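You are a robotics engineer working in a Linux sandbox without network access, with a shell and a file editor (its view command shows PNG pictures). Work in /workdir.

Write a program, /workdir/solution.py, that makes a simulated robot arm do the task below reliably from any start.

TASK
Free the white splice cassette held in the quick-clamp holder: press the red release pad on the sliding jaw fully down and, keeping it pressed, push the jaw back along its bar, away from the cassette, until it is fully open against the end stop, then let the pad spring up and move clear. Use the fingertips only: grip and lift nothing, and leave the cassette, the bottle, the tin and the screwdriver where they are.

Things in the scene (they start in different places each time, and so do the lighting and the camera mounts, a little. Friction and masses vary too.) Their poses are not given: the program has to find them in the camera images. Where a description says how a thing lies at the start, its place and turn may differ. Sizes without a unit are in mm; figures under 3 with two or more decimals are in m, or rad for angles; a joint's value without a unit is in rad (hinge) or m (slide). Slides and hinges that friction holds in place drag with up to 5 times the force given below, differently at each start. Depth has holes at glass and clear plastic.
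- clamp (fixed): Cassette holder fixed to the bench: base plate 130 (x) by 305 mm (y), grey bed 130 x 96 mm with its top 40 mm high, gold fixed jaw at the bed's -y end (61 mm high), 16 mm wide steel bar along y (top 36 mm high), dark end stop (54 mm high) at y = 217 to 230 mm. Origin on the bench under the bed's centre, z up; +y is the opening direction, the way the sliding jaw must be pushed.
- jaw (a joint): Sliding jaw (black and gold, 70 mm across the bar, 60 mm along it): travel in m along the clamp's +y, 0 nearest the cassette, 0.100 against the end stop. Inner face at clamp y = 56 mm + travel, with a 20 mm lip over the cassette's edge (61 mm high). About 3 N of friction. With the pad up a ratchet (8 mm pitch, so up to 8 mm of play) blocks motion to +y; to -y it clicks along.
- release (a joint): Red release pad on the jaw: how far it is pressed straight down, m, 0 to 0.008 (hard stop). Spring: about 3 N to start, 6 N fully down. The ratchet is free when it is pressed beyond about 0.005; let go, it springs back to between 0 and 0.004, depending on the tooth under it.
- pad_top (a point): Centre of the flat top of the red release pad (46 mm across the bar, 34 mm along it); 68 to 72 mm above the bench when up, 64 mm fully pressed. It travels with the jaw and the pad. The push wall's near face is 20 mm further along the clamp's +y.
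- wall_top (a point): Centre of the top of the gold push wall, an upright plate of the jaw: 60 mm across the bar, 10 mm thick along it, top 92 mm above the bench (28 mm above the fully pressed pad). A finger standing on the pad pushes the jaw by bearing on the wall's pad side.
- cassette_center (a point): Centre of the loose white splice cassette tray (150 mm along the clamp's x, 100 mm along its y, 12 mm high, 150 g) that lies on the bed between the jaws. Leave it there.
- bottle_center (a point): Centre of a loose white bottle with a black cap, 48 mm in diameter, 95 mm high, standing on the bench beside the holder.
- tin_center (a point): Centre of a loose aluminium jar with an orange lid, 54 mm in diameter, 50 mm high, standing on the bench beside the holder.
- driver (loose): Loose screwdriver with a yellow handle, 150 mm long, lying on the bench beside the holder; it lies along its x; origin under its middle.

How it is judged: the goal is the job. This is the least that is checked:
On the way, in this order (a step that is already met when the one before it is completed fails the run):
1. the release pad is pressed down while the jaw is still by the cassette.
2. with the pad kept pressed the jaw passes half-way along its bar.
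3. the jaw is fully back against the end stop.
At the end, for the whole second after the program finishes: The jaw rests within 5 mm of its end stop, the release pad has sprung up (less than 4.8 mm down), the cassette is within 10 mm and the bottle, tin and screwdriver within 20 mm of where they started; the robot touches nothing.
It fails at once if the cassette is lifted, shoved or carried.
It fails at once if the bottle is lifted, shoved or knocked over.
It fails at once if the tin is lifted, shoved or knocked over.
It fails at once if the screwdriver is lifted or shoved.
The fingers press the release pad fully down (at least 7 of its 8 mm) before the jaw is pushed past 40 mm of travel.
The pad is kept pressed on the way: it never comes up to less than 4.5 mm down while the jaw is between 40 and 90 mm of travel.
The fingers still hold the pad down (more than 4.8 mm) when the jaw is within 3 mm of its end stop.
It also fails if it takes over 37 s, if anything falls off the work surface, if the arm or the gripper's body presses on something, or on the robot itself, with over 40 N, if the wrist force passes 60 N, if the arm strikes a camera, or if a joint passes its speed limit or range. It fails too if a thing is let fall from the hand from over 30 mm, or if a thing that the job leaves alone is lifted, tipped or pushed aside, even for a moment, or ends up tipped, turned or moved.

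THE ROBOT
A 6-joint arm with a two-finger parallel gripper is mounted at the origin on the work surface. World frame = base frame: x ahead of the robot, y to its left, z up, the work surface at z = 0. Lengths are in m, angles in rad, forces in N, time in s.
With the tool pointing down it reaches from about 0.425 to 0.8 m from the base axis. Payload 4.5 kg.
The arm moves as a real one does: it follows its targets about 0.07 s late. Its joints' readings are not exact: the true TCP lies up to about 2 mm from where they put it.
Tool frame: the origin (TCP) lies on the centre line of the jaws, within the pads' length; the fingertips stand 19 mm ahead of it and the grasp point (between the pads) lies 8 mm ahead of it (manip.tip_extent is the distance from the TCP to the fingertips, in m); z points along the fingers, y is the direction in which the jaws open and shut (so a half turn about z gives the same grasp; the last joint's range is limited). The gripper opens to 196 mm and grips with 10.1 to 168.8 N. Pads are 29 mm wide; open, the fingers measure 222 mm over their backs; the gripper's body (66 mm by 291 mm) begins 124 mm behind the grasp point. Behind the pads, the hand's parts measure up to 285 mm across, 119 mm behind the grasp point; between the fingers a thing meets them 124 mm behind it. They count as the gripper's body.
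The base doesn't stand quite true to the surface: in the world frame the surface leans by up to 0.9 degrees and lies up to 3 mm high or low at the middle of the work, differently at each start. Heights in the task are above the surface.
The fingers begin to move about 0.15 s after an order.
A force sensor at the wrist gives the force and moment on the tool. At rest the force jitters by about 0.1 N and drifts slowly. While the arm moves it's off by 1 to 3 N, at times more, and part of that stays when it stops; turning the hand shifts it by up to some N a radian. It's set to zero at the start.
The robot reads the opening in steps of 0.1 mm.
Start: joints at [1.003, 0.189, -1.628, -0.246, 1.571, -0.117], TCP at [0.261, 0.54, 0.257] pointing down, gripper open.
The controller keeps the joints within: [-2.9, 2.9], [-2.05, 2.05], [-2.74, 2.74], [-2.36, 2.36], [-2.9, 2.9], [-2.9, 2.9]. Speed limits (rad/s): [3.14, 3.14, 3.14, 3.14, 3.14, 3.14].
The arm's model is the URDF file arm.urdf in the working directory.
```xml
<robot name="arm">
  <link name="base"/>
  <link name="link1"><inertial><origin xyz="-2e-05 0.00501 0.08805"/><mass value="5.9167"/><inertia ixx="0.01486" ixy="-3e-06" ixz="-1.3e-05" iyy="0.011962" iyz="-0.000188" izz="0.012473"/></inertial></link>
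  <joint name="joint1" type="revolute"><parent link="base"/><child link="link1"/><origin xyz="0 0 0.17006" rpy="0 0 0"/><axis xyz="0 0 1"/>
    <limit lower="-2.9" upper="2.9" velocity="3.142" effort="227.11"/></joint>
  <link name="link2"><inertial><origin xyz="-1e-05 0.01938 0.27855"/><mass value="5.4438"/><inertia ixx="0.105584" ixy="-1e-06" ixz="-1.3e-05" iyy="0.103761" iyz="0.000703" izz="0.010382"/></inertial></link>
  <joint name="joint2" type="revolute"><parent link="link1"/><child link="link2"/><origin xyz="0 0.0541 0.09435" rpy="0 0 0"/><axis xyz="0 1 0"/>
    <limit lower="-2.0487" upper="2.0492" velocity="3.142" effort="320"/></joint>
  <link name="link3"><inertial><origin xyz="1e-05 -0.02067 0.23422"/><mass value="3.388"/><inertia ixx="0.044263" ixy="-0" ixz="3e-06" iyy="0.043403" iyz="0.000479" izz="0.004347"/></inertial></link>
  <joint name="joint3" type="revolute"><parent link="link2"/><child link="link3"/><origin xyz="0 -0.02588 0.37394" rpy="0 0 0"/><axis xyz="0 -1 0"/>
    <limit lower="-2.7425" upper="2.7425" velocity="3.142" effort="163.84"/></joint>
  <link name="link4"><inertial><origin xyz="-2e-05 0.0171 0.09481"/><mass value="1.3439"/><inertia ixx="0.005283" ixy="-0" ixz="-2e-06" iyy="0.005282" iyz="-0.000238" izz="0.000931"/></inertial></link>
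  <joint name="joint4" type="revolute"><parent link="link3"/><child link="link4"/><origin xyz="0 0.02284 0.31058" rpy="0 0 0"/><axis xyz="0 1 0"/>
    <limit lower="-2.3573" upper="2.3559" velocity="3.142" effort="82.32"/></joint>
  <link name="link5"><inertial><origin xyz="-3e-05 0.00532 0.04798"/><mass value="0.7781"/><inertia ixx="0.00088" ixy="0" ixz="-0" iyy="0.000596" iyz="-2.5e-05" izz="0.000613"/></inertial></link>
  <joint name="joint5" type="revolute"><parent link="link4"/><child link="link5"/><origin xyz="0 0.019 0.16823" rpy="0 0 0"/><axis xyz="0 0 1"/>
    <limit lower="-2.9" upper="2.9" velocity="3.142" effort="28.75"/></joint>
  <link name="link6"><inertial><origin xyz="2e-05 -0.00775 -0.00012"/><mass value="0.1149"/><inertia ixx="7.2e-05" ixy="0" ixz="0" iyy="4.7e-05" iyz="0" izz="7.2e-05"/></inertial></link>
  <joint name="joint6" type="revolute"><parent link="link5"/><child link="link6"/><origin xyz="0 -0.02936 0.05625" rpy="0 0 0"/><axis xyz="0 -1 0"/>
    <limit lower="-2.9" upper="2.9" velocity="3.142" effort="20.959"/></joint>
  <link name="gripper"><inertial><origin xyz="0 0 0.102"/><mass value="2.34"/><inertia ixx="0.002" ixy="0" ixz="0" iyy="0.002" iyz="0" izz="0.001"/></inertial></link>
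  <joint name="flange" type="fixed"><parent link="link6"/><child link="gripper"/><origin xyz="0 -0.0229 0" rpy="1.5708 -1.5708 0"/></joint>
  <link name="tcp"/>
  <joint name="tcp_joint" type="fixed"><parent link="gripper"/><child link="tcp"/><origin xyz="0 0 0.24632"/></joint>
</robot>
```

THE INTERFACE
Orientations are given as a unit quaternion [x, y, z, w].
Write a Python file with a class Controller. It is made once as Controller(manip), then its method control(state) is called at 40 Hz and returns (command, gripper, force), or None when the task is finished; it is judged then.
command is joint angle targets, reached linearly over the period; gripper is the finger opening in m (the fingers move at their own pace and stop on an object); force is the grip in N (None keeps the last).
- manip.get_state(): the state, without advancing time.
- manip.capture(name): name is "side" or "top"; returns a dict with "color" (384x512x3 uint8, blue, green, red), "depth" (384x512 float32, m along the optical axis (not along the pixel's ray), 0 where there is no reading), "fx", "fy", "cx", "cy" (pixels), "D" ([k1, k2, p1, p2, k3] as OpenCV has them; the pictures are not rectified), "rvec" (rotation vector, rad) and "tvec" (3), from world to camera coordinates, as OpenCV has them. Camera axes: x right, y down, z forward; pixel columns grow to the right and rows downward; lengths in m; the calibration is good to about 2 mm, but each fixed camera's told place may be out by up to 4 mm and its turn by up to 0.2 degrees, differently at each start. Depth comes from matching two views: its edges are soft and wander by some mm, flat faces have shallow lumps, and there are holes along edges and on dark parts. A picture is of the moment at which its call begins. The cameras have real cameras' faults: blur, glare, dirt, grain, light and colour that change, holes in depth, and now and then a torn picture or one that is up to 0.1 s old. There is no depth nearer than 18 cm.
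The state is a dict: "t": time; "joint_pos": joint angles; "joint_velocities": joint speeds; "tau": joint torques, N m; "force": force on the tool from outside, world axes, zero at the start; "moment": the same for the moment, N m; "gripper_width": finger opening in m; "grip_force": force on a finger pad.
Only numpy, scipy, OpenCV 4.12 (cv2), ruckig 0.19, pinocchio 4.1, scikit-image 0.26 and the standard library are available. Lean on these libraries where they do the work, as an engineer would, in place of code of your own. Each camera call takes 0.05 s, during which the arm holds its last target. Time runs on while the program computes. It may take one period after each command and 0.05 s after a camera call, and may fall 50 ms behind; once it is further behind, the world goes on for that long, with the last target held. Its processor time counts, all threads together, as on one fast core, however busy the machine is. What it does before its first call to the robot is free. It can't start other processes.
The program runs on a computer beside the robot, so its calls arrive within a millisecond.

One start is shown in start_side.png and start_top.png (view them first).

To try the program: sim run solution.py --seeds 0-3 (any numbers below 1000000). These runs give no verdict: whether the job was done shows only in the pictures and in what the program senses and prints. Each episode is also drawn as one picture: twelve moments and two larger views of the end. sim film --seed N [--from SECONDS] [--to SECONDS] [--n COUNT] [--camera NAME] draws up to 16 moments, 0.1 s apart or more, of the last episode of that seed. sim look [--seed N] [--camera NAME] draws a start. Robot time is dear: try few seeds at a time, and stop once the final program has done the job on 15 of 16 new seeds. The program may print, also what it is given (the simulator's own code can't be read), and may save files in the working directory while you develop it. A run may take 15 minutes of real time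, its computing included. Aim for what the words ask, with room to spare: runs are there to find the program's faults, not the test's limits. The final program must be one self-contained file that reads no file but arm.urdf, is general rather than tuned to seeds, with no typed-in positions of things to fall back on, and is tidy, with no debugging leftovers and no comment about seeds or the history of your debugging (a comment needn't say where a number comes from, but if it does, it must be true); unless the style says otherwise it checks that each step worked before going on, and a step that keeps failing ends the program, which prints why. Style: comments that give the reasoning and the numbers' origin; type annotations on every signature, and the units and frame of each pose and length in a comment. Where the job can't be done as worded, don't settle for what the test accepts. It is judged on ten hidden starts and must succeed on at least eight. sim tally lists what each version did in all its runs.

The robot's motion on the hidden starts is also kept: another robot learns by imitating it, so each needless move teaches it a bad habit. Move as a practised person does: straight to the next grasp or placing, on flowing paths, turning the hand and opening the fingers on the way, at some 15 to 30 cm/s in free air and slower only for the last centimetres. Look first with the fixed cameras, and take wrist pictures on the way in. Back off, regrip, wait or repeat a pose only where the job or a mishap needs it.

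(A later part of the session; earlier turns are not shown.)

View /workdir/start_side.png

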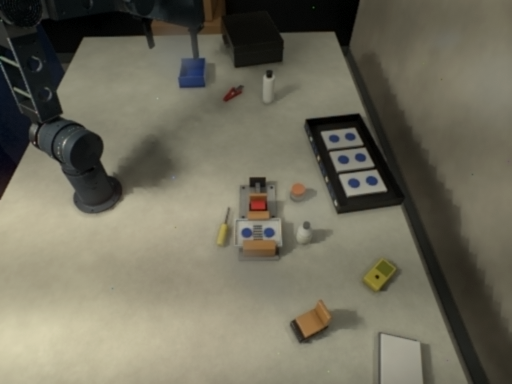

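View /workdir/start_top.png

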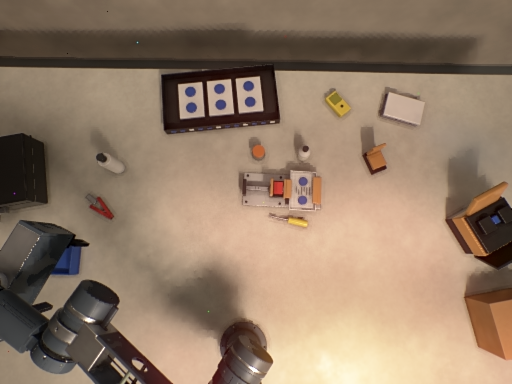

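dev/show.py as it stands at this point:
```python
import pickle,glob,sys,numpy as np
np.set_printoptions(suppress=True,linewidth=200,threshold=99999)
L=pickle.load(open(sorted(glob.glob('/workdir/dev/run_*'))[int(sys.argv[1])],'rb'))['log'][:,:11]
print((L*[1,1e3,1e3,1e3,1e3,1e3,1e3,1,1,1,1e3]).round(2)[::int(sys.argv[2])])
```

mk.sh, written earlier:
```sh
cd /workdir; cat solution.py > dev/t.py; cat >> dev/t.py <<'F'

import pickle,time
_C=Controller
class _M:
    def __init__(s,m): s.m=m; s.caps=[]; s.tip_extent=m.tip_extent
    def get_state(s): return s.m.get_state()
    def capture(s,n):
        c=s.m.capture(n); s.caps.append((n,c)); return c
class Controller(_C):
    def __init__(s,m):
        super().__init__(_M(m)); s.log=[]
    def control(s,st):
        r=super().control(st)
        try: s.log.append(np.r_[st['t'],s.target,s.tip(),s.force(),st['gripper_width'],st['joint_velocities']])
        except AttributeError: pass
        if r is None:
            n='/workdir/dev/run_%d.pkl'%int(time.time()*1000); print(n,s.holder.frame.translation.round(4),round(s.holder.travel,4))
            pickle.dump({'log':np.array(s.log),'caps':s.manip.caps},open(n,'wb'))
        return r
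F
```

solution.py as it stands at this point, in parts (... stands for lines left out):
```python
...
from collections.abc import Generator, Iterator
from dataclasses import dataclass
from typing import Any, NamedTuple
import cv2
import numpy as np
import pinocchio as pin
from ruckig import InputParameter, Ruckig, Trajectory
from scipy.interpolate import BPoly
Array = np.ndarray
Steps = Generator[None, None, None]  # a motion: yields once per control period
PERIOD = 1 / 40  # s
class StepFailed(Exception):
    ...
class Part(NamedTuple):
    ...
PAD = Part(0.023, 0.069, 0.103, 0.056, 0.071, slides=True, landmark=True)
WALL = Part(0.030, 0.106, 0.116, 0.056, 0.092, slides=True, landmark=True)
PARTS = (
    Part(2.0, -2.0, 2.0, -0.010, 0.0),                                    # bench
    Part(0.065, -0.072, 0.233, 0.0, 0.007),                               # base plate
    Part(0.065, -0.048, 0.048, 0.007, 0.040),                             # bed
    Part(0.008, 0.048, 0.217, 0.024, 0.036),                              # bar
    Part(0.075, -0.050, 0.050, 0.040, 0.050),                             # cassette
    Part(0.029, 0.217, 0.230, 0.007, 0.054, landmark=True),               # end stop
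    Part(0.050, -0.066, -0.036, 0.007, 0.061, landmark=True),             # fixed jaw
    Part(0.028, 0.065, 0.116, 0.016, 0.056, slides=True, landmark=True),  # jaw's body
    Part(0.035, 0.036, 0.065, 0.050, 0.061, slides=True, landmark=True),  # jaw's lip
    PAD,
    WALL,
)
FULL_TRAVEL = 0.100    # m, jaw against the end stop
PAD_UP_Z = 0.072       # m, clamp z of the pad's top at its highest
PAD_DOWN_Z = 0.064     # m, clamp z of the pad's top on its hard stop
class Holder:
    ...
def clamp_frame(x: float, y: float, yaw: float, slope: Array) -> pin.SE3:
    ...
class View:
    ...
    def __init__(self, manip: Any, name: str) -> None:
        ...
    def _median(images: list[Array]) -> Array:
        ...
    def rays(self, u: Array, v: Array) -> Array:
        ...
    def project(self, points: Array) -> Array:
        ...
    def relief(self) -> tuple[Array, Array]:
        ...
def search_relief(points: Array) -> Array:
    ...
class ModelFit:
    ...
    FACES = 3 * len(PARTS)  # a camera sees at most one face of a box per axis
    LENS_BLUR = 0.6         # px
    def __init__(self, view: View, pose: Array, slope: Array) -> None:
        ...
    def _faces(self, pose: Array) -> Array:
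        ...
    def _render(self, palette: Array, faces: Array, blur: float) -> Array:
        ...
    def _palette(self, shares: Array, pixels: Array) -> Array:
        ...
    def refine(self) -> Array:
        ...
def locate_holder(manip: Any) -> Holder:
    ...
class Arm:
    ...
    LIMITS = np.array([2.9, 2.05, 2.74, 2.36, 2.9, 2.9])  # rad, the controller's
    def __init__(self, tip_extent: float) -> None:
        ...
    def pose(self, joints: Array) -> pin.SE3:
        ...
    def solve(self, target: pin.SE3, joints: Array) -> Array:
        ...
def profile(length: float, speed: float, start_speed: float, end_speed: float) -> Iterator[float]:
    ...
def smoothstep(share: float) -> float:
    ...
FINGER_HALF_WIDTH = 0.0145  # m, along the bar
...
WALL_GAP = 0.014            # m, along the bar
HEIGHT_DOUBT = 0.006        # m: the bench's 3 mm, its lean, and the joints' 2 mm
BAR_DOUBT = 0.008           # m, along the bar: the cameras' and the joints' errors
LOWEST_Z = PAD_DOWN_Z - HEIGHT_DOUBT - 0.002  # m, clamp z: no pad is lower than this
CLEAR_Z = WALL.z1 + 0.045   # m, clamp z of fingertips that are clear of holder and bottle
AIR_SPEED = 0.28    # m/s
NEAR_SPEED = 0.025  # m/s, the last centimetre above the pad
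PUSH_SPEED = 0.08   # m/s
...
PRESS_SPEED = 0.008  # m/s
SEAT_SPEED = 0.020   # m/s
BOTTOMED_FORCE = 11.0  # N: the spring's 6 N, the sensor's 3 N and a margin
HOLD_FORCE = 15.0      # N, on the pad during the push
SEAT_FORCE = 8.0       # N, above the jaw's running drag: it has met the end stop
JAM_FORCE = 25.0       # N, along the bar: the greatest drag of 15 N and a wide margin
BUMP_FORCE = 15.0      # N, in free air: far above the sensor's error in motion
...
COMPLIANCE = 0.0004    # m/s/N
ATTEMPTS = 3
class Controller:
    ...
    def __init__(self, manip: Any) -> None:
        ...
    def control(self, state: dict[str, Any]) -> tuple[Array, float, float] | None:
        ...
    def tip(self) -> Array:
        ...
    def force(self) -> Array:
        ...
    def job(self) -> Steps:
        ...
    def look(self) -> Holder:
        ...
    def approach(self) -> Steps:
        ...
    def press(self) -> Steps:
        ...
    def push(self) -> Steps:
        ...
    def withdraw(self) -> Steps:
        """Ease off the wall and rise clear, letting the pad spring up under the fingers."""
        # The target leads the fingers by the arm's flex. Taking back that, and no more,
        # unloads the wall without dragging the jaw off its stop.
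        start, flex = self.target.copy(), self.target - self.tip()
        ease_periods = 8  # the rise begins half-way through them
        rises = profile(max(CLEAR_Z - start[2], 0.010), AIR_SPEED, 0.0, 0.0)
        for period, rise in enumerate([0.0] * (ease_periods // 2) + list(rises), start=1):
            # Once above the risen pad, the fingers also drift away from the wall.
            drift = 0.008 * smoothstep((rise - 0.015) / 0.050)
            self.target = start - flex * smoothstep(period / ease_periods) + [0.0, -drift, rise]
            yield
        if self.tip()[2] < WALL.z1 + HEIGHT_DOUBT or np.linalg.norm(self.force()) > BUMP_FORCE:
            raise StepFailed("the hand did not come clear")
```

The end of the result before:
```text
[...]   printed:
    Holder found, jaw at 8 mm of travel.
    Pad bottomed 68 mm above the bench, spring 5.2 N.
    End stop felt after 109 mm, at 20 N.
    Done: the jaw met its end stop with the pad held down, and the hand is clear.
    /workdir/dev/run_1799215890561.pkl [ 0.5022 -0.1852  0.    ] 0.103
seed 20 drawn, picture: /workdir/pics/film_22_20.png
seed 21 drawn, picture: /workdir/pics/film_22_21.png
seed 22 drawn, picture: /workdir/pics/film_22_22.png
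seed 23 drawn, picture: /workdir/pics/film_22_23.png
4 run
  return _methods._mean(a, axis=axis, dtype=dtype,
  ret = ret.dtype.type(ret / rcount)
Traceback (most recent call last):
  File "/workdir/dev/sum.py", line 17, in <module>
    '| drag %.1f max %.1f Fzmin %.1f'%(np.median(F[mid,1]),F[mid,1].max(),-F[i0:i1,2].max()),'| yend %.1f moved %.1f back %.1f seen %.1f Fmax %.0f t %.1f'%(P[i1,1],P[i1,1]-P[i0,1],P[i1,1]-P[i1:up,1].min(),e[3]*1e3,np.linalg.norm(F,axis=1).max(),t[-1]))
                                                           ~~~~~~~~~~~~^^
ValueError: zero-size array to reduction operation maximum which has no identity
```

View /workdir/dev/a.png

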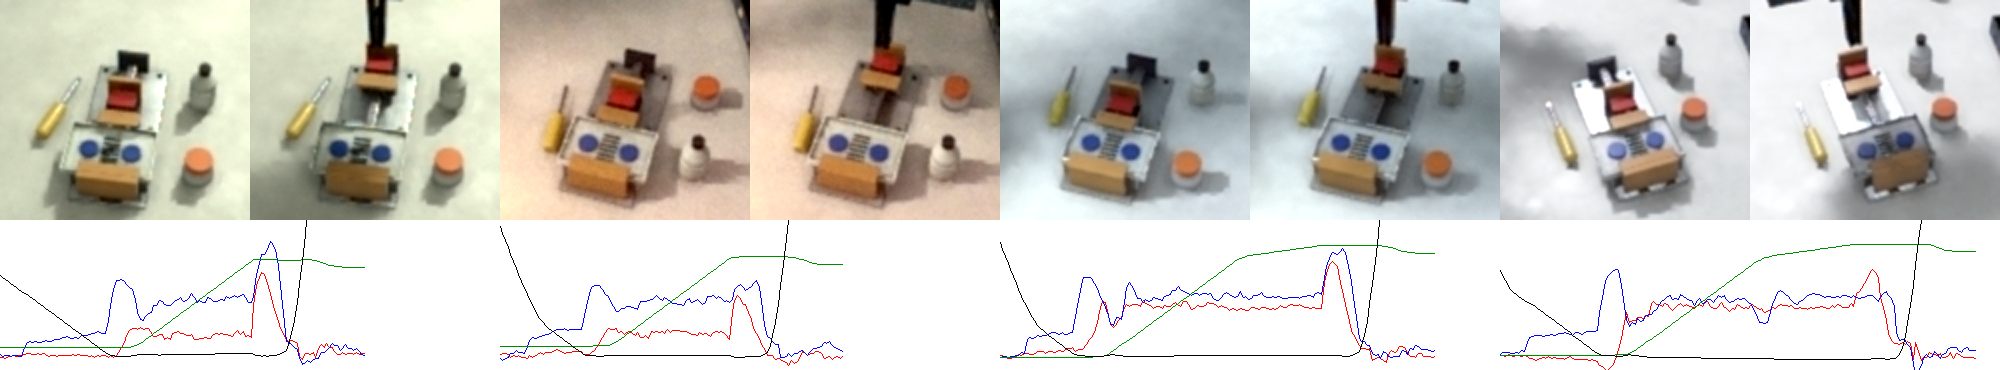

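```bash
cd /workdir; python3 dev/show.py -6 4 | tail -n +33; python3 dev/sum.py -4
```

View /workdir/dev/a.png

```text
 [   4.31    0.     78.58   77.     -0.06   78.4    77.06    0.44   -0.05    0.14    0.45]
 [   4.41    0.     78.58   76.7     0.01   78.5    77.01    0.13    0.2    -0.08    0.45]
 [   4.51    0.     78.58   76.3     0.11   78.55   76.8    -0.21   -0.05    0.26    0.45]
 [   4.61    0.     78.58   75.9     0.05   78.57   76.33    0.24   -0.49    0.2     0.45]
 [   4.71    0.     78.58   75.5     0.02   78.58   75.89   -0.22   -0.2    -0.36    0.45]
 [   4.81    0.     78.58   75.1     0.01   78.58   75.47    0.01   -0.58   -0.4     0.45]
 [   4.91    0.     78.58   74.7     0.01   78.58   75.06    0.     -0.13   -0.2     0.45]
 [   5.01    0.     78.58   74.3     0.01   78.58   74.66    0.01   -0.28   -0.35    0.45]
 [   5.11    0.     78.58   73.9     0.     78.58   74.25   -0.26   -0.26   -0.19    0.45]
 [   5.21    0.     78.58   73.5     0.     78.58   73.85   -0.17   -0.16   -0.1     0.45]
 [   5.31    0.     78.58   73.1    -0.     78.58   73.45    0.24    0.08    0.02    0.45]
 [   5.41    0.     78.58   72.7     0.     78.58   73.05   -0.1    -0.13   -0.01    0.45]
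 [   5.51    0.     78.58   72.3    -0.     78.58   72.65    0.01   -0.47   -0.26    0.45]
 [   5.61    0.     78.58   71.9     0.     78.58   72.25    0.15   -0.37    0.64    0.45]
 [   5.71    0.     78.59   71.6     0.07   78.59   71.96    1.49   -0.12   -2.34    0.45]
 [   5.81    0.     79.88   71.6     0.1    78.65   71.78    2.06    1.35   -3.58    0.45]
 [   5.91    0.     85.4    71.6    -0.01   79.76   71.65    0.01    4.88   -3.52    0.45]
 [   6.01    0.     93.27   71.6     0.23   85.54   71.77   -0.32    3.8    -4.24    0.45]
 [   6.11    0.    101.27   71.6     0.23   93.49   71.76   -0.56    8.11   -2.17    0.45]
 [   6.21    0.    109.27   71.6     0.28   99.64   71.76    3.13   11.14   -6.82    0.45]
 [   6.31    0.    117.27   71.6     0.31  107.57   71.76    3.28   11.81   -7.25    0.45]
 [   6.41    0.    125.27   71.6     0.33  115.59   71.76    2.45   12.41   -6.68    0.45]
 [   6.51    0.    133.27   71.6     0.36  123.62   71.76    3.39   11.75   -6.89    0.45]
 [   6.61    0.    141.27   71.6     0.39  131.64   71.76    1.54   12.37   -8.33    0.45]
 [   6.71    0.    149.27   71.6     0.42  139.66   71.76    2.58   11.7    -6.29    0.45]
 [   6.81    0.    157.27   71.6     0.44  147.67   71.76    2.66   12.65   -7.65    0.45]
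 [   6.91    0.    165.26   71.6     0.47  155.69   71.76    2.43   11.69   -7.21    0.45]
 [   7.01    0.    171.96   71.6     0.5   163.62   71.77    2.24   11.12   -7.03    0.45]
 [   7.11    0.    175.11   71.6     0.51  169.96   71.77    1.36   10.33   -6.82    0.45]
 [   7.21    0.    177.11   71.6     0.53  173.1    71.77    1.79   11.42   -6.88    0.45]
 [   7.31    0.    179.11   71.6     0.53  175.12   71.77    1.39   11.13   -7.45    0.45]
 [   7.41    0.    181.11   71.6     0.54  177.1    71.77    2.2    11.32   -7.24    0.45]
 [   7.51    0.    183.11   71.6     0.55  179.1    71.77    2.21   11.53   -7.1     0.45]
 [   7.61    0.    185.11   71.6     0.56  181.1    71.77    1.65   11.08   -7.23    0.45]
 [   7.71    0.    187.11   71.6     0.56  183.09   71.77    1.46   11.28   -7.38    0.45]
 [   7.81    0.    189.11   71.6     0.57  185.09   71.77    1.34   11.03   -7.29    0.45]
 [   7.91    0.    191.11   71.6     0.58  187.09   71.78    1.69   11.19   -6.94    0.45]
 [   8.01    0.    193.11   71.6     0.58  189.09   71.78    2.1    11.83   -7.39    0.45]
 [   8.11    0.    195.11   71.6     0.59  191.1    71.78    1.64   11.32   -6.48    0.45]
 [   8.21    0.03  196.38   71.61    0.69  191.2    71.72   10.46   21.51  -15.67    0.45]
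 [   8.31    0.47  192.91   71.69    0.74  191.14   71.72   12.92   19.48  -17.53    0.45]
 [   8.41    0.69  191.2    73.02    0.79  191.08   71.56    6.29    7.94  -10.22    0.45]
 [   8.51    0.69  191.2    79.03    0.29  191.05   72.34   -3.42    3.84    1.27    0.45]
 [   8.61    0.69  191.04   90.88   -1.36  191.1    77.31    0.09    3.48    5.56    0.45]
 [   8.71    0.69  188.49  106.23   -1.21  191.18   89.85   -1.21    1.75    4.51    0.45]
 [   8.81    0.69  185.05  121.12   -0.32  189.79  106.34    0.09   -0.34   -0.68    0.45]
 [   8.91    0.69  183.42  131.71    0.09  186.72  121.31   -0.56    0.89   -0.62    0.45]
 [   9.01    0.69  183.2   136.41    0.34  185.21  131.65   -0.76   -0.8    -1.41    0.45]
 [   9.11    0.69  183.2   137.12    0.37  184.7   136.04   -0.29   -0.4     0.33    0.45]]
xy [506. -34.] yaw  -29 tr0  6.8 dcam [3.9 4.9 0.4 2.2] | bot 66.6 stroke 7.9 dz -0.3..0.0 | drag 4.8 max 6.9 Fzmin 12.2 | yend 175.9 moved 91.5 back 0.6 seen 97.9 Fmax 31 t 7.4
xy [ 502. -185.] yaw  -29 tr0  7.8 dcam [ 3.6  0.4 -0.2 -1.8] | bot 68.2 stroke 7.8 dz -0.2..0.0 | drag 9.9 max 14.3 Fzmin 12.1 | yend 194.4 moved 109.2 back 0.6 seen 96.8 Fmax 36 t 8.7
xy [ 550. -187.] yaw   15 tr0  6.9 dcam [-1.6  1.4  0.1 -1.3] | bot 66.9 stroke 7.1 dz -0.1..0.1 | drag 11.4 max 12.8 Fzmin 6.6 | yend 193.5 moved 109.3 back 0.3 seen 96.6 Fmax 24 t 8.9
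xy [ 646. -166.] yaw   24 tr0  1.9 dcam [ 2.1  0.8  0.5 -0.3] | bot 63.1 stroke 4.9 dz -0.5..0.0 | drag 8.9 max 10.7 Fzmin 6.5 | yend 191.5 moved 112.3 back 0.4 seen 98.0 Fmax 23 t 9.8
```

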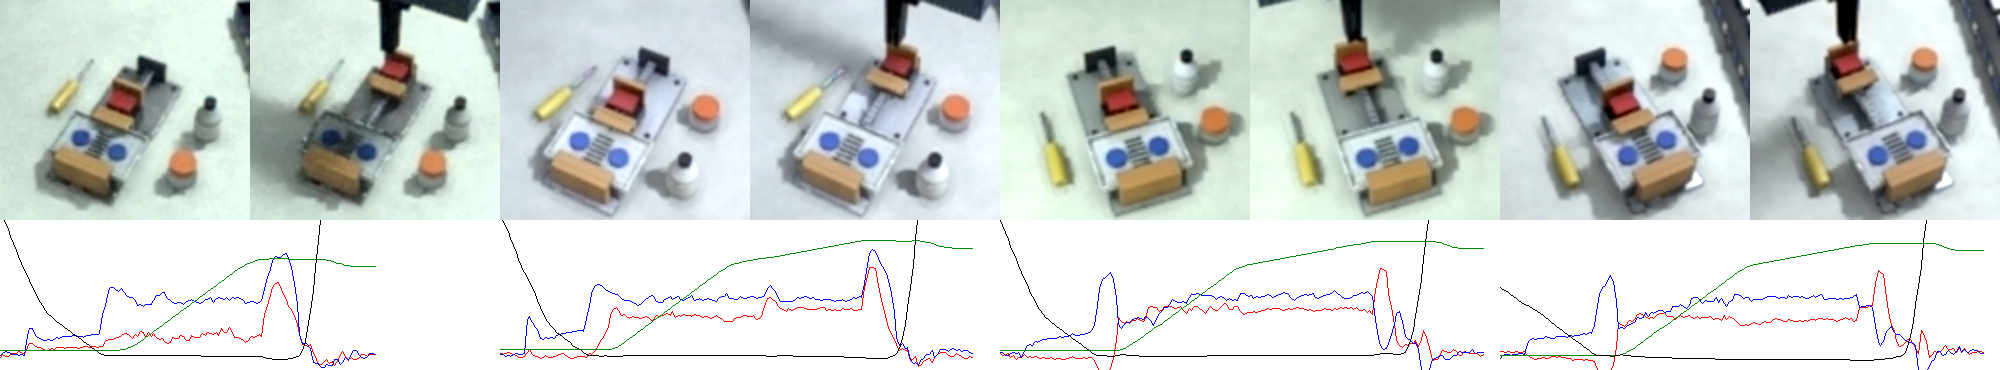

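```bash
cd /workdir; sed -i 's/smoothstep((rise - 0.015) \/ 0.050)/smoothstep((rise - 0.010) \/ 0.045)/' solution.py; sh dev/mk.sh; (cat dev/t.py; sed -n '/^_L=Controller/,$p' dev/f1.py) > dev/f3.py; sim run dev/f3.py --seeds 20; cat solution.py
```

```text
seed 20: ran (13.63 s, 0.56 s of it while the program computed)
  peaks (forces smoothed over 0.04 s; joint_speed as a share of its limit): {'wrist_N': 40.91, 'joint_speed': 0.35}
  printed:
    Holder found, jaw at 7 mm of travel.
    Try failed: the jaw stuck short of the end stop
    Pad bottomed 67 mm above the bench, spring 5.0 N.
    End stop felt after 105 mm, at 20 N.
    Done: the jaw met its end stop with the pad held down, and the hand is clear.
    /workdir/dev/run_1799215960417.pkl [ 0.5501 -0.1871  0.    ] 0.102
seed 20 drawn, picture: /workdir/pics/film_23_20.png
1 run
"""Open the quick-clamp holder: press its release pad and push the jaw to the end stop.

The fixed cameras find the holder to a few mm, which is enough to land the shut
fingers on the pad. The pad's hard stop and the jaw's end stop are found by touch.

Units are m, rad, N and s. "World" is the robot's base frame. "Clamp" is the holder's
frame: origin on the bench under the bed's centre, z up, +y the opening direction.
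"""
from collections.abc import Generator, Iterator
from dataclasses import dataclass
from typing import Any, NamedTuple

import cv2
import numpy as np
import pinocchio as pin
from ruckig import InputParameter, Ruckig, Trajectory
from scipy.interpolate import BPoly

Array = np.ndarray
Steps = Generator[None, None, None]  # a motion: yields once per control period

PERIOD = 1 / 40  # s


class StepFailed(Exception):
    """A step did not have the effect it should have."""


# --------------------------------------------------------------------- the holder

class Part(NamedTuple):
    """A box centred on the bar; m, clamp frame, at zero jaw travel."""
    half_width: float
    y0: float
    y1: float
    z0: float
    z1: float
    slides: bool = False    # travels with the jaw
    landmark: bool = False  # its outline is used to fit the pose


# Sizes are the task's where it gives them; the others were measured in camera pictures.
PAD = Part(0.023, 0.069, 0.103, 0.056, 0.071, slides=True, landmark=True)
WALL = Part(0.030, 0.106, 0.116, 0.056, 0.092, slides=True, landmark=True)
PARTS = (
    Part(2.0, -2.0, 2.0, -0.010, 0.0),                                    # bench
    Part(0.065, -0.072, 0.233, 0.0, 0.007),                               # base plate
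    Part(0.065, -0.048, 0.048, 0.007, 0.040),                             # bed
    Part(0.008, 0.048, 0.217, 0.024, 0.036),                              # bar
    Part(0.075, -0.050, 0.050, 0.040, 0.050),                             # cassette
    Part(0.029, 0.217, 0.230, 0.007, 0.054, landmark=True),               # end stop
    Part(0.050, -0.066, -0.036, 0.007, 0.061, landmark=True),             # fixed jaw
    Part(0.028, 0.065, 0.116, 0.016, 0.056, slides=True, landmark=True),  # jaw's body
    Part(0.035, 0.036, 0.065, 0.050, 0.061, slides=True, landmark=True),  # jaw's lip
    PAD,
    WALL,
)
FULL_TRAVEL = 0.100    # m, jaw against the end stop
PAD_UP_Z = 0.072       # m, clamp z of the pad's top at its highest
PAD_DOWN_Z = 0.064     # m, clamp z of the pad's top on its hard stop


@dataclass
class Holder:
    frame: pin.SE3  # clamp frame in the world frame
    travel: float   # m, jaw's travel along clamp +y


def clamp_frame(x: float, y: float, yaw: float, slope: Array) -> pin.SE3:
    """Clamp frame at world (x, y, 0) m, turned by yaw rad, on a bench of slope dz/d(x, y).

    The bench's height is taken as zero: it is within 3 mm of that, and the depth
    pictures' own bias is larger.
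    """
    lean = pin.exp3(np.array([slope[1], -slope[0], 0.0]))
    return pin.SE3(lean @ pin.rpy.rpyToMatrix(0.0, 0.0, yaw), np.array([x, y, 0.0]))


# --------------------------------------------------------------------- perception

class View:
    """One fixed camera's picture of the still scene."""

    def __init__(self, manip: Any, name: str) -> None:
        # The median of three pictures drops a torn one and thins grain and depth holes.
        shots = [manip.capture(name) for _ in range(3)]
        self.color = self._median([s["color"] for s in shots]).astype(np.float32)
        self.depth = self._median([s["depth"] for s in shots])  # m along the optical axis
        shot = shots[0]
        self.matrix = np.array([[shot["fx"], 0, shot["cx"]], [0, shot["fy"], shot["cy"]], [0, 0, 1]])
        self.distortion, self.rvec, self.tvec = (
            np.array(shot[key], float).ravel() for key in ("D", "rvec", "tvec"))
        self.rotation = cv2.Rodrigues(self.rvec)[0]  # world to camera
        self.centre = -self.rotation.T @ self.tvec   # m, world

    @staticmethod
    def _median(images: list[Array]) -> Array:
        a, b, c = images
        return np.maximum(np.minimum(a, b), np.minimum(np.maximum(a, b), c))

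    def rays(self, u: Array, v: Array) -> Array:
        """World directions (n x 3, unit depth) through pixel columns u and rows v."""
        pixels = np.stack([u, v], -1).reshape(-1, 1, 2).astype(np.float32)
        flat = cv2.undistortPoints(pixels, self.matrix, self.distortion)[:, 0]
        return np.c_[flat, np.ones(len(flat))] @ self.rotation

    def project(self, points: Array) -> Array:
        """Pixels (n x 2) of world points (n x 3, m)."""
        return cv2.projectPoints(points, self.rvec, self.tvec, self.matrix, self.distortion)[0][:, 0]

    def relief(self) -> tuple[Array, Array]:
        """Points (n x 3, m: world x, y and height above the bench) and the bench's slope."""
        v, u = np.nonzero(self.depth)
        rays = self.rays(u, v)
        points = self.centre + rays * self.depth[v, u, None]
        radius = np.hypot(points[:, 0], points[:, 1])
        # The bench is what lies near z = 0 (lean plus depth bias) within the arm's reach.
        bench = points[(radius > 0.3) & (radius < 0.85) & (np.abs(points[:, 2]) < 0.025)][::7]
        design = np.c_[bench[:, :2], np.ones(len(bench))]
        inliers = np.ones(len(bench), bool)
        for band in (0.012, 0.008, 0.006):  # m, narrowing to about twice the depth noise
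            plane = np.linalg.lstsq(design[inliers], bench[inliers, 2], rcond=None)[0]
            inliers = np.abs(design @ plane - bench[:, 2]) < band
        height = points[:, 2] - points[:, :2] @ plane[:2] - plane[2]
        # Sliding each point along its ray to that height takes out the depth bias.
        return self.centre + rays * ((height - self.centre[2]) / rays[:, 2])[:, None], plane[:2]


def search_relief(points: Array) -> Array:
    """Rough clamp pose (world x, y in m, yaw in rad) from relief points (n x 3, m)."""
    cell, cells = 0.007, 272  # m; the map covers the arm's reach plus half a holder
    index = np.floor(points[:, :2] / cell + cells / 2).astype(int)
    # Points well above the holder's top are the arm's.
    keep = ((index >= 0) & (index < cells)).all(1) & (points[:, 2] > -0.03) & (points[:, 2] < 0.15)
    flat = index[keep, 1] * cells + index[keep, 0]
    total, count = (
        cv2.GaussianBlur(np.bincount(flat, w, cells ** 2).reshape(cells, cells).astype(np.float32),
                         (0, 0), 0.5) for w in (points[keep, 2], None))
    # Clipped, so that tall clutter cannot outscore the holder by height alone.
    heights = np.clip(total / (count + 1e-3), 0.0, PAD.z1)

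    middle, half = 0.080, 28  # m, clamp y of the holder's middle; template's half size in cells
    dy, dx = np.mgrid[-half:half + 1, -half:half + 1] * cell
    best_score, best_pose = -np.inf, np.zeros(3)
    for yaw in np.radians(np.arange(0, 360, 5)):
        cos, sin = np.cos(yaw), np.sin(yaw)
        x, y = cos * dx + sin * dy, cos * dy - sin * dx + middle
        template = np.max([p.z1 * ((np.abs(x) < p.half_width) & (y > p.y0) & (y < p.y1))
                           for p in PARTS], axis=0)
        # Zero mean over the holder and a rim of bench: flat areas score 0, a sharp match 1.
        rim = (np.abs(x) < 0.090) & (np.abs(y - middle) < 0.170)
        template = (template - template[rim].mean()) * rim
        template = (template / np.sum(template ** 2)).astype(np.float32)
        _, score, _, corner = cv2.minMaxLoc(cv2.matchTemplate(heights, template, cv2.TM_CCORR))
        if score > best_score:
            centre = (np.array(corner) + half + 0.5 - cells / 2) * cell
            best_score, best_pose = score, np.r_[centre - middle * np.array([-sin, cos]), yaw]
    if best_score < 0.5:  # the holder scores about 0.7 with these cameras' soft depth
        raise StepFailed(f"no holder in the depth pictures (best match {best_score:.2f})")
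    return best_pose


class ModelFit:
    """Fits the box model to one colour picture, to a fraction of a pixel.

    A pose is [world x (m), world y (m), yaw (rad), jaw travel (m)]. Each face's colour
    is solved for along with the pose, so nothing depends on the lighting.
    """

    FACES = 3 * len(PARTS)  # a camera sees at most one face of a box per axis
    LENS_BLUR = 0.6         # px

    def __init__(self, view: View, pose: Array, slope: Array) -> None:
        self.view, self.pose, self.slope = view, pose.copy(), slope
        frame = clamp_frame(*pose[:3], slope)
        bounds = view.project(np.array([frame.act(np.array([x, y, z])) for x in (-0.065, 0.065)
                                        for y in (-0.085, 0.245) for z in (0.02, 0.08)]))
        u0, v0 = np.maximum(np.floor(bounds.min(0)).astype(int), 0)
        u1, v1 = np.maximum(np.ceil(bounds.max(0)).astype(int), 0)
        color = view.color[v0:v1, u0:u1]
        if color.size == 0:
            raise StepFailed("the holder is out of a camera's view")
        # Two chroma channels, which shadows hardly change, and brightness at a lower weight.
        grey = color.mean(2, keepdims=True)
        chroma = (color - grey) / (grey + 0.3 * grey.mean())
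        self.image = np.dstack([chroma[..., 0], chroma[..., 2], 0.4 * grey / grey.mean()])
        # Four rays per pixel, on a rotated grid so that level edges move smoothly too.
        v, u = np.mgrid[:2 * color.shape[0], :2 * color.shape[1]]
        self.rays = view.rays(u0 + u / 2 - 0.375 + v % 2 / 4, v0 + v / 2 - 0.125 - u % 2 / 4).T

    def _faces(self, pose: Array) -> Array:
        """Index of the face that each ray meets first."""
        to_clamp = clamp_frame(*pose[:3], self.slope).inverse()
        eye = to_clamp.act(self.view.centre)
        inverse = (1 / (to_clamp.rotation @ self.rays)).astype(np.float32)
        nearest = np.full(inverse.shape[1], np.inf, np.float32)
        faces = np.zeros(inverse.shape[1], int)
        for i, p in enumerate(PARTS):
            shift = pose[3] * p.slides
            corners = np.array([[-p.half_width, p.y0 + shift, p.z0], [p.half_width, p.y1 + shift, p.z1]])
            low, high = (corners - eye).astype(np.float32)[..., None] * inverse
            entries = np.minimum(low, high)
            entry = entries.max(0)
            hit = np.flatnonzero((entry < np.maximum(low, high).min(0)) & (entry < nearest))
            nearest[hit], faces[hit] = entry[hit], 3 * i + entries[:, hit].argmax(0)
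        return faces.reshape(2 * self.image.shape[0], -1)

    def _render(self, palette: Array, faces: Array, blur: float) -> Array:
        """The model as a picture, each face painted with its row of the palette."""
        small = cv2.resize(palette.astype(np.float32)[faces], self.image.shape[1::-1],
                           interpolation=cv2.INTER_AREA)
        return cv2.GaussianBlur(small, (0, 0), blur)

    def _palette(self, shares: Array, pixels: Array) -> Array:
        """Face colours that best explain the pixels, given each face's share of each pixel."""
        # A light pull to the mean colour settles the faces that are hidden or tiny.
        mean = pixels.mean(0)
        return mean + np.linalg.solve(shares.T @ shares + 0.05 * np.eye(self.FACES),
                                      shares.T @ (pixels - mean))

    def refine(self) -> Array:
        """Gauss-Newton on the pose, from blurred (wide reach) to sharp (precise)."""
        landmarks = np.repeat([p.landmark for p in PARTS], 3)
        for smoothing in (1.5, 1.0, 0.7, 0.5, 0.3, 0.3):  # px
            blur = float(np.hypot(self.LENS_BLUR, smoothing))
            faces = self._faces(self.pose)
            near = self._render(landmarks, faces, blur + 0.5) > 0.05
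            seen = cv2.GaussianBlur(self.image, (0, 0), smoothing)[near]
            shares = self._render(np.eye(self.FACES), faces, blur)[near].astype(float)
            palette = self._palette(shares, seen)
            residual = seen - shares @ palette
            # Cauchy weights discount glare, dirt and the details that the model lacks.
            error = np.sum(residual ** 2, axis=1)
            weight = (1 + error / (4 * np.median(error)))[:, None] ** -0.5
            shares *= weight
            columns = []
            for nudge in np.diag([0.002, 0.002, 0.02, 0.002]):  # each about half a pixel
                ahead, behind = (self._render(palette, self._faces(self.pose + s * nudge), blur)[near]
                                 for s in (1, -1))
                column = weight * (ahead - behind) / (2 * nudge.sum())
                # What a change of colours could explain says nothing about the pose.
                columns.append((column - shares @ self._palette(shares, column)).ravel())
            self.pose += np.linalg.lstsq(np.array(columns).T, (weight * residual).ravel(), rcond=None)[0]
        return self.pose


def locate_holder(manip: Any) -> Holder:
    """Find the holder with both cameras, and check the one against the other."""
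    views = [View(manip, name) for name in ("top", "side")]
    clouds, slopes = zip(*(view.relief() for view in views))
    slope = np.mean(slopes, axis=0)
    rough = np.r_[search_relief(np.vstack(clouds)), 0.004]  # the jaw starts by the cassette
    top, side = (ModelFit(view, rough, slope).refine() for view in views)
    # Each camera may be out by 8 mm (4 mm of place, and 0.2 degrees at 1.2 m).
    if np.any(np.abs(top - side) > [0.016, 0.016, np.radians(4), 0.010]):
        raise StepFailed(f"the cameras disagree about the holder: {top.round(3)}, {side.round(3)}")
    x, y, yaw, travel = (top + side) / 2
    return Holder(clamp_frame(x, y, yaw, slope), travel)


# --------------------------------------------------------------------- motion

class Arm:
    """Kinematics of the point midway between the fingertips."""

    LIMITS = np.array([2.9, 2.05, 2.74, 2.36, 2.9, 2.9])  # rad, the controller's

    def __init__(self, tip_extent: float) -> None:
        self.model = pin.buildModelFromUrdf("arm.urdf")
        tcp = self.model.frames[self.model.getFrameId("tcp")]
        placement = tcp.placement * pin.SE3(np.eye(3), np.array([0.0, 0.0, tip_extent]))
        self.tip = self.model.addFrame(pin.Frame("tip", tcp.parentJoint, placement, pin.OP_FRAME))
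        self.data = self.model.createData()

    def pose(self, joints: Array) -> pin.SE3:
        """Fingertip pose in the world frame for joint angles in rad."""
        pin.framesForwardKinematics(self.model, self.data, joints)
        return self.data.oMf[self.tip].copy()

    def solve(self, target: pin.SE3, joints: Array) -> Array:
        """Joint angles (rad), near the given ones, for a fingertip pose in the world frame."""
        for _ in range(20):
            error = pin.log6(self.pose(joints).actInv(target)).vector
            if np.linalg.norm(error) < 1e-6 and np.all(np.abs(joints) < self.LIMITS):
                return joints
            jacobian = pin.computeFrameJacobian(self.model, self.data, joints, self.tip, pin.LOCAL)
            joints = joints + np.linalg.lstsq(jacobian, error, rcond=1e-4)[0]
        raise StepFailed(f"the arm cannot reach {target.translation.round(3)}")


def profile(length: float, speed: float, start_speed: float, end_speed: float) -> Iterator[float]:
    """Distance (m) along a path at each period, jerk-limited; speeds in m/s."""
    request = InputParameter(1)
    request.current_position, request.current_velocity = [0.0], [start_speed]
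    request.target_position, request.target_velocity = [length], [end_speed]
    request.max_velocity, request.max_acceleration, request.max_jerk = [speed], [0.6], [4.0]
    trajectory = Trajectory(1)
    Ruckig(1).calculate(request, trajectory)
    for t in np.arange(PERIOD, trajectory.duration + PERIOD, PERIOD):
        yield trajectory.at_time(t)[0][0]


def smoothstep(share: float) -> float:
    """Rises from 0 to 1, level at both ends, as share goes from 0 to 1."""
    share = min(max(share, 0.0), 1.0)
    return share * share * (3 - 2 * share)


# The fingers stand side by side across the bar, so both bear on the wall edgewise.
FINGER_HALF_WIDTH = 0.0145  # m, along the bar
# The fingers come down this far short of the wall: more than the cameras' and the
# joints' errors together, while over half of the fingertip is still on the pad.
WALL_GAP = 0.014            # m, along the bar
HEIGHT_DOUBT = 0.006        # m: the bench's 3 mm, its lean, and the joints' 2 mm
BAR_DOUBT = 0.008           # m, along the bar: the cameras' and the joints' errors
LOWEST_Z = PAD_DOWN_Z - HEIGHT_DOUBT - 0.002  # m, clamp z: no pad is lower than this
CLEAR_Z = WALL.z1 + 0.045   # m, clamp z of fingertips that are clear of holder and bottle

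AIR_SPEED = 0.28    # m/s
NEAR_SPEED = 0.025  # m/s, the last centimetre above the pad
PUSH_SPEED = 0.08   # m/s
# The arm runs on for about 0.1 s after a stop is felt, and measured about 17 N/mm stiff
# downward and 4 N/mm along the bar: these speeds keep the overshoot under 15 N.
PRESS_SPEED = 0.008  # m/s
SEAT_SPEED = 0.020   # m/s

BOTTOMED_FORCE = 11.0  # N: the spring's 6 N, the sensor's 3 N and a margin
HOLD_FORCE = 15.0      # N, on the pad during the push
SEAT_FORCE = 8.0       # N, above the jaw's running drag: it has met the end stop
JAM_FORCE = 25.0       # N, along the bar: the greatest drag of 15 N and a wide margin
BUMP_FORCE = 15.0      # N, in free air: far above the sensor's error in motion
# Yield per newton. Times 17 N/mm it makes a loop of 7 rad/s, stable with the arm's lag.
COMPLIANCE = 0.0004    # m/s/N

ATTEMPTS = 3


class Controller:
    """Runs the job as one generator, which control() advances by a period at a time."""

    def __init__(self, manip: Any) -> None:
        self.manip = manip
        self.arm = Arm(manip.tip_extent)
        self.state = manip.get_state()
        self.joints = np.array(self.state["joint_pos"])  # rad, the last command
        self.holder: Holder
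        self.target = np.zeros(3)  # m, clamp frame: where the fingertips are sent
        self.turn = np.eye(3)      # the tool's orientation in the clamp frame
        self.bias = np.zeros(3)    # N, clamp frame: the force read with nothing touched
        self.steps = self.job()

    def control(self, state: dict[str, Any]) -> tuple[Array, float, float] | None:
        self.state = state
        try:
            next(self.steps)
            goal = self.holder.frame * pin.SE3(self.turn, self.target)
            self.joints = self.arm.solve(goal, self.joints)
        except StopIteration:
            return None
        except StepFailed as failure:
            print(f"Giving up: {failure}")
            return None
        return self.joints, 0.0, 40.0  # fingers shut on each other, to act as one firm finger

    def tip(self) -> Array:
        """Where the joints' readings put the fingertips; m, clamp frame."""
        return self.holder.frame.actInv(self.arm.pose(np.array(self.state["joint_pos"])).translation)

    def force(self) -> Array:
        """Force that the fingers exert; N, clamp frame (pressing is -z, pushing is +y)."""
        return -self.holder.frame.rotation.T @ np.array(self.state["force"]) - self.bias

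    def job(self) -> Steps:
        """Look, press, push and let go; a failed try is repeated from above the pad."""
        self.holder = self.look()
        print(f"Holder found, jaw at {1000 * self.holder.travel:.0f} mm of travel.")
        for _ in range(ATTEMPTS):
            try:
                yield from self.approach()
                yield from self.press()
                yield from self.push()
                break
            except StepFailed as failure:
                print(f"Try failed: {failure}")
                yield from self.withdraw()
        else:
            raise StepFailed(f"the jaw is not open after {ATTEMPTS} tries")
        yield from self.withdraw()
        print("Done: the jaw met its end stop with the pad held down, and the hand is clear.")

    def look(self) -> Holder:
        """Find the holder, with fresh pictures if the first ones don't make sense."""
        for _ in range(ATTEMPTS):
            try:
                return locate_holder(self.manip)
            except StepFailed as failure:
                print(f"Look failed: {failure}")
        raise StepFailed("the holder was not found")

    def approach(self) -> Steps:
        """Sweep to just above the pad, turning the hand and shutting the fingers on the way."""
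        start = self.holder.frame.actInv(self.arm.pose(self.joints))
        self.target, self.turn = start.translation.copy(), start.rotation.copy()
        # Tool z down and tool x along the bar, whichever way is the shorter turn.
        way = np.copysign(1.0, start.rotation[1, 0])
        swing = pin.log3(start.rotation.T @ np.array([[0, way, 0], [way, 0, 0], [0, 0, -1.0]]))
        end = np.array([0.0, WALL.y0 + self.holder.travel - WALL_GAP - FINGER_HALF_WIDTH,
                        PAD_UP_Z + 2 * HEIGHT_DOUBT])
        # With both inner control points over the end, the curve stays high above the
        # things on the bench and is plumb by the time it passes the wall's top.
        rise = np.array([0.0, 0.0, start.translation[2] - end[2]])
        corners = np.array([start.translation, end + 0.8 * rise, end + 0.5 * rise, end])
        curve = BPoly(corners[:, None], [0, 1])(np.linspace(0, 1, 500))
        arc = np.r_[0.0, np.cumsum(np.linalg.norm(np.diff(curve, axis=0), axis=1))]
        for distance in profile(arc[-1], AIR_SPEED, 0.0, NEAR_SPEED):
            if np.linalg.norm(self.force()) > BUMP_FORCE:
                raise StepFailed("the hand touched something on the way to the pad")
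            self.target = np.array([np.interp(distance, arc, axis) for axis in curve.T])
            self.turn = start.rotation @ pin.exp3(swing * smoothstep(distance / (0.85 * arc[-1])))
            yield
        if self.state["gripper_width"] > 0.005:
            raise StepFailed("the fingers did not shut")

    def press(self) -> Steps:
        """Carry on down until the pad is felt to reach its hard stop."""
        free_readings = []
        while self.tip()[2] > PAD_UP_Z + HEIGHT_DOUBT:
            if np.linalg.norm(self.force()) > BUMP_FORCE:
                raise StepFailed("the fingers met something above the pad")
            free_readings.append(self.force())
            self.target[2] -= NEAR_SPEED * PERIOD
            yield
        # Zero the sensor on the way, moving steadily with the hand already turned.
        if free_readings:
            self.bias += np.mean(free_readings[-5:], axis=0)
        slow_z = PAD_DOWN_Z + HEIGHT_DOUBT  # m, clamp z: the highest the hard stop can be
        stroke = []  # fingertips' clamp z (m) and pressing force (N) on the way down
        while -self.force()[2] < BOTTOMED_FORCE:
            if self.tip()[2] < LOWEST_Z:
                raise StepFailed("the fingers found no pad")
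            stroke.append((self.tip()[2], -self.force()[2]))
            speed = np.interp(self.target[2], [slow_z, slow_z + 0.003], [PRESS_SPEED, NEAR_SPEED])
            self.target[2] -= speed * PERIOD
            yield
        # The jaw's lip is only 3 mm lower than the pressed pad, so height alone can't tell
        # them apart. The spring can: 1 to 3 mm above the hard stop it gives about 5 N.
        bottom = self.tip()[2]
        spring = [force for z, force in stroke if 0.001 < z - bottom < 0.003]
        if not spring or np.median(spring) < 2.5:
            raise StepFailed("the fingers met something hard without feeling the pad's spring")
        print(f"Pad bottomed {1000 * bottom:.0f} mm above the bench, spring {np.median(spring):.1f} N.")

    def push(self) -> Steps:
        """Slide along the bar, holding the pad down, until the end stop is felt."""
        start = self.tip()
        # Friction on the pad may carry the jaw, or the fingers may slip up to the wall:
        # so they meet the end stop between these two values of clamp y (m).
        carried_y = start[1] + FULL_TRAVEL - self.holder.travel
        walled_y = WALL.y0 + FULL_TRAVEL - FINGER_HALF_WIDTH
        # Slow down for the nearer of the two, and feel on from there.
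        quick = max(carried_y - self.target[1] - 0.002, 0.005)
        strides = iter(np.diff([0.0, *profile(quick, PUSH_SPEED, 0.0, SEAT_SPEED)]))
        drags = []  # N, while the jaw is surely still running
        while True:
            force, tip = self.force(), self.tip()
            # Should this try fail, the next starts from here: the wall is no nearer than this.
            self.holder.travel = max(self.holder.travel, tip[1] + FINGER_HALF_WIDTH - WALL.y0)
            # Half a millimetre of flex is usual; the ratchet bites at 3 mm.
            if not -0.003 < tip[2] - start[2] < 0.002:
                raise StepFailed("the fingers lost their footing on the pad")
            if tip[1] > walled_y + 2 * BAR_DOUBT:
                raise StepFailed("no end stop was felt")
            if tip[1] < carried_y - BAR_DOUBT:
                drags.append(force[1])
                if force[1] > JAM_FORCE:
                    raise StepFailed("the jaw stuck short of the end stop")
            elif force[1] > (np.median(drags[-20:]) + SEAT_FORCE if len(drags) >= 20 else JAM_FORCE):
                print(f"End stop felt after {1000 * (tip[1] - start[1]):.0f} mm, at {force[1]:.0f} N.")
                return
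            # Yielding sideways and up and down absorbs the errors in the bar's direction.
            self.target[[0, 2]] -= COMPLIANCE * (force[[0, 2]] + [0.0, HOLD_FORCE]) * PERIOD
            self.target[1] += next(strides, SEAT_SPEED * PERIOD)
            yield

    def withdraw(self) -> Steps:
        """Ease off the wall and rise clear, letting the pad spring up under the fingers."""
        # The target leads the fingers by the arm's flex. Taking back that, and no more,
        # unloads the wall without dragging the jaw off its stop.
        start, flex = self.target.copy(), self.target - self.tip()
        ease_periods = 8  # the rise begins half-way through them
        rises = profile(max(CLEAR_Z - start[2], 0.010), AIR_SPEED, 0.0, 0.0)
        for period, rise in enumerate([0.0] * (ease_periods // 2) + list(rises), start=1):
            # Once above the risen pad, the fingers also drift away from the wall.
            drift = 0.008 * smoothstep((rise - 0.010) / 0.045)
            self.target = start - flex * smoothstep(period / ease_periods) + [0.0, -drift, rise]
            yield
        if self.tip()[2] < WALL.z1 + HEIGHT_DOUBT or np.linalg.norm(self.force()) > BUMP_FORCE:
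            raise StepFailed("the hand did not come clear")
```

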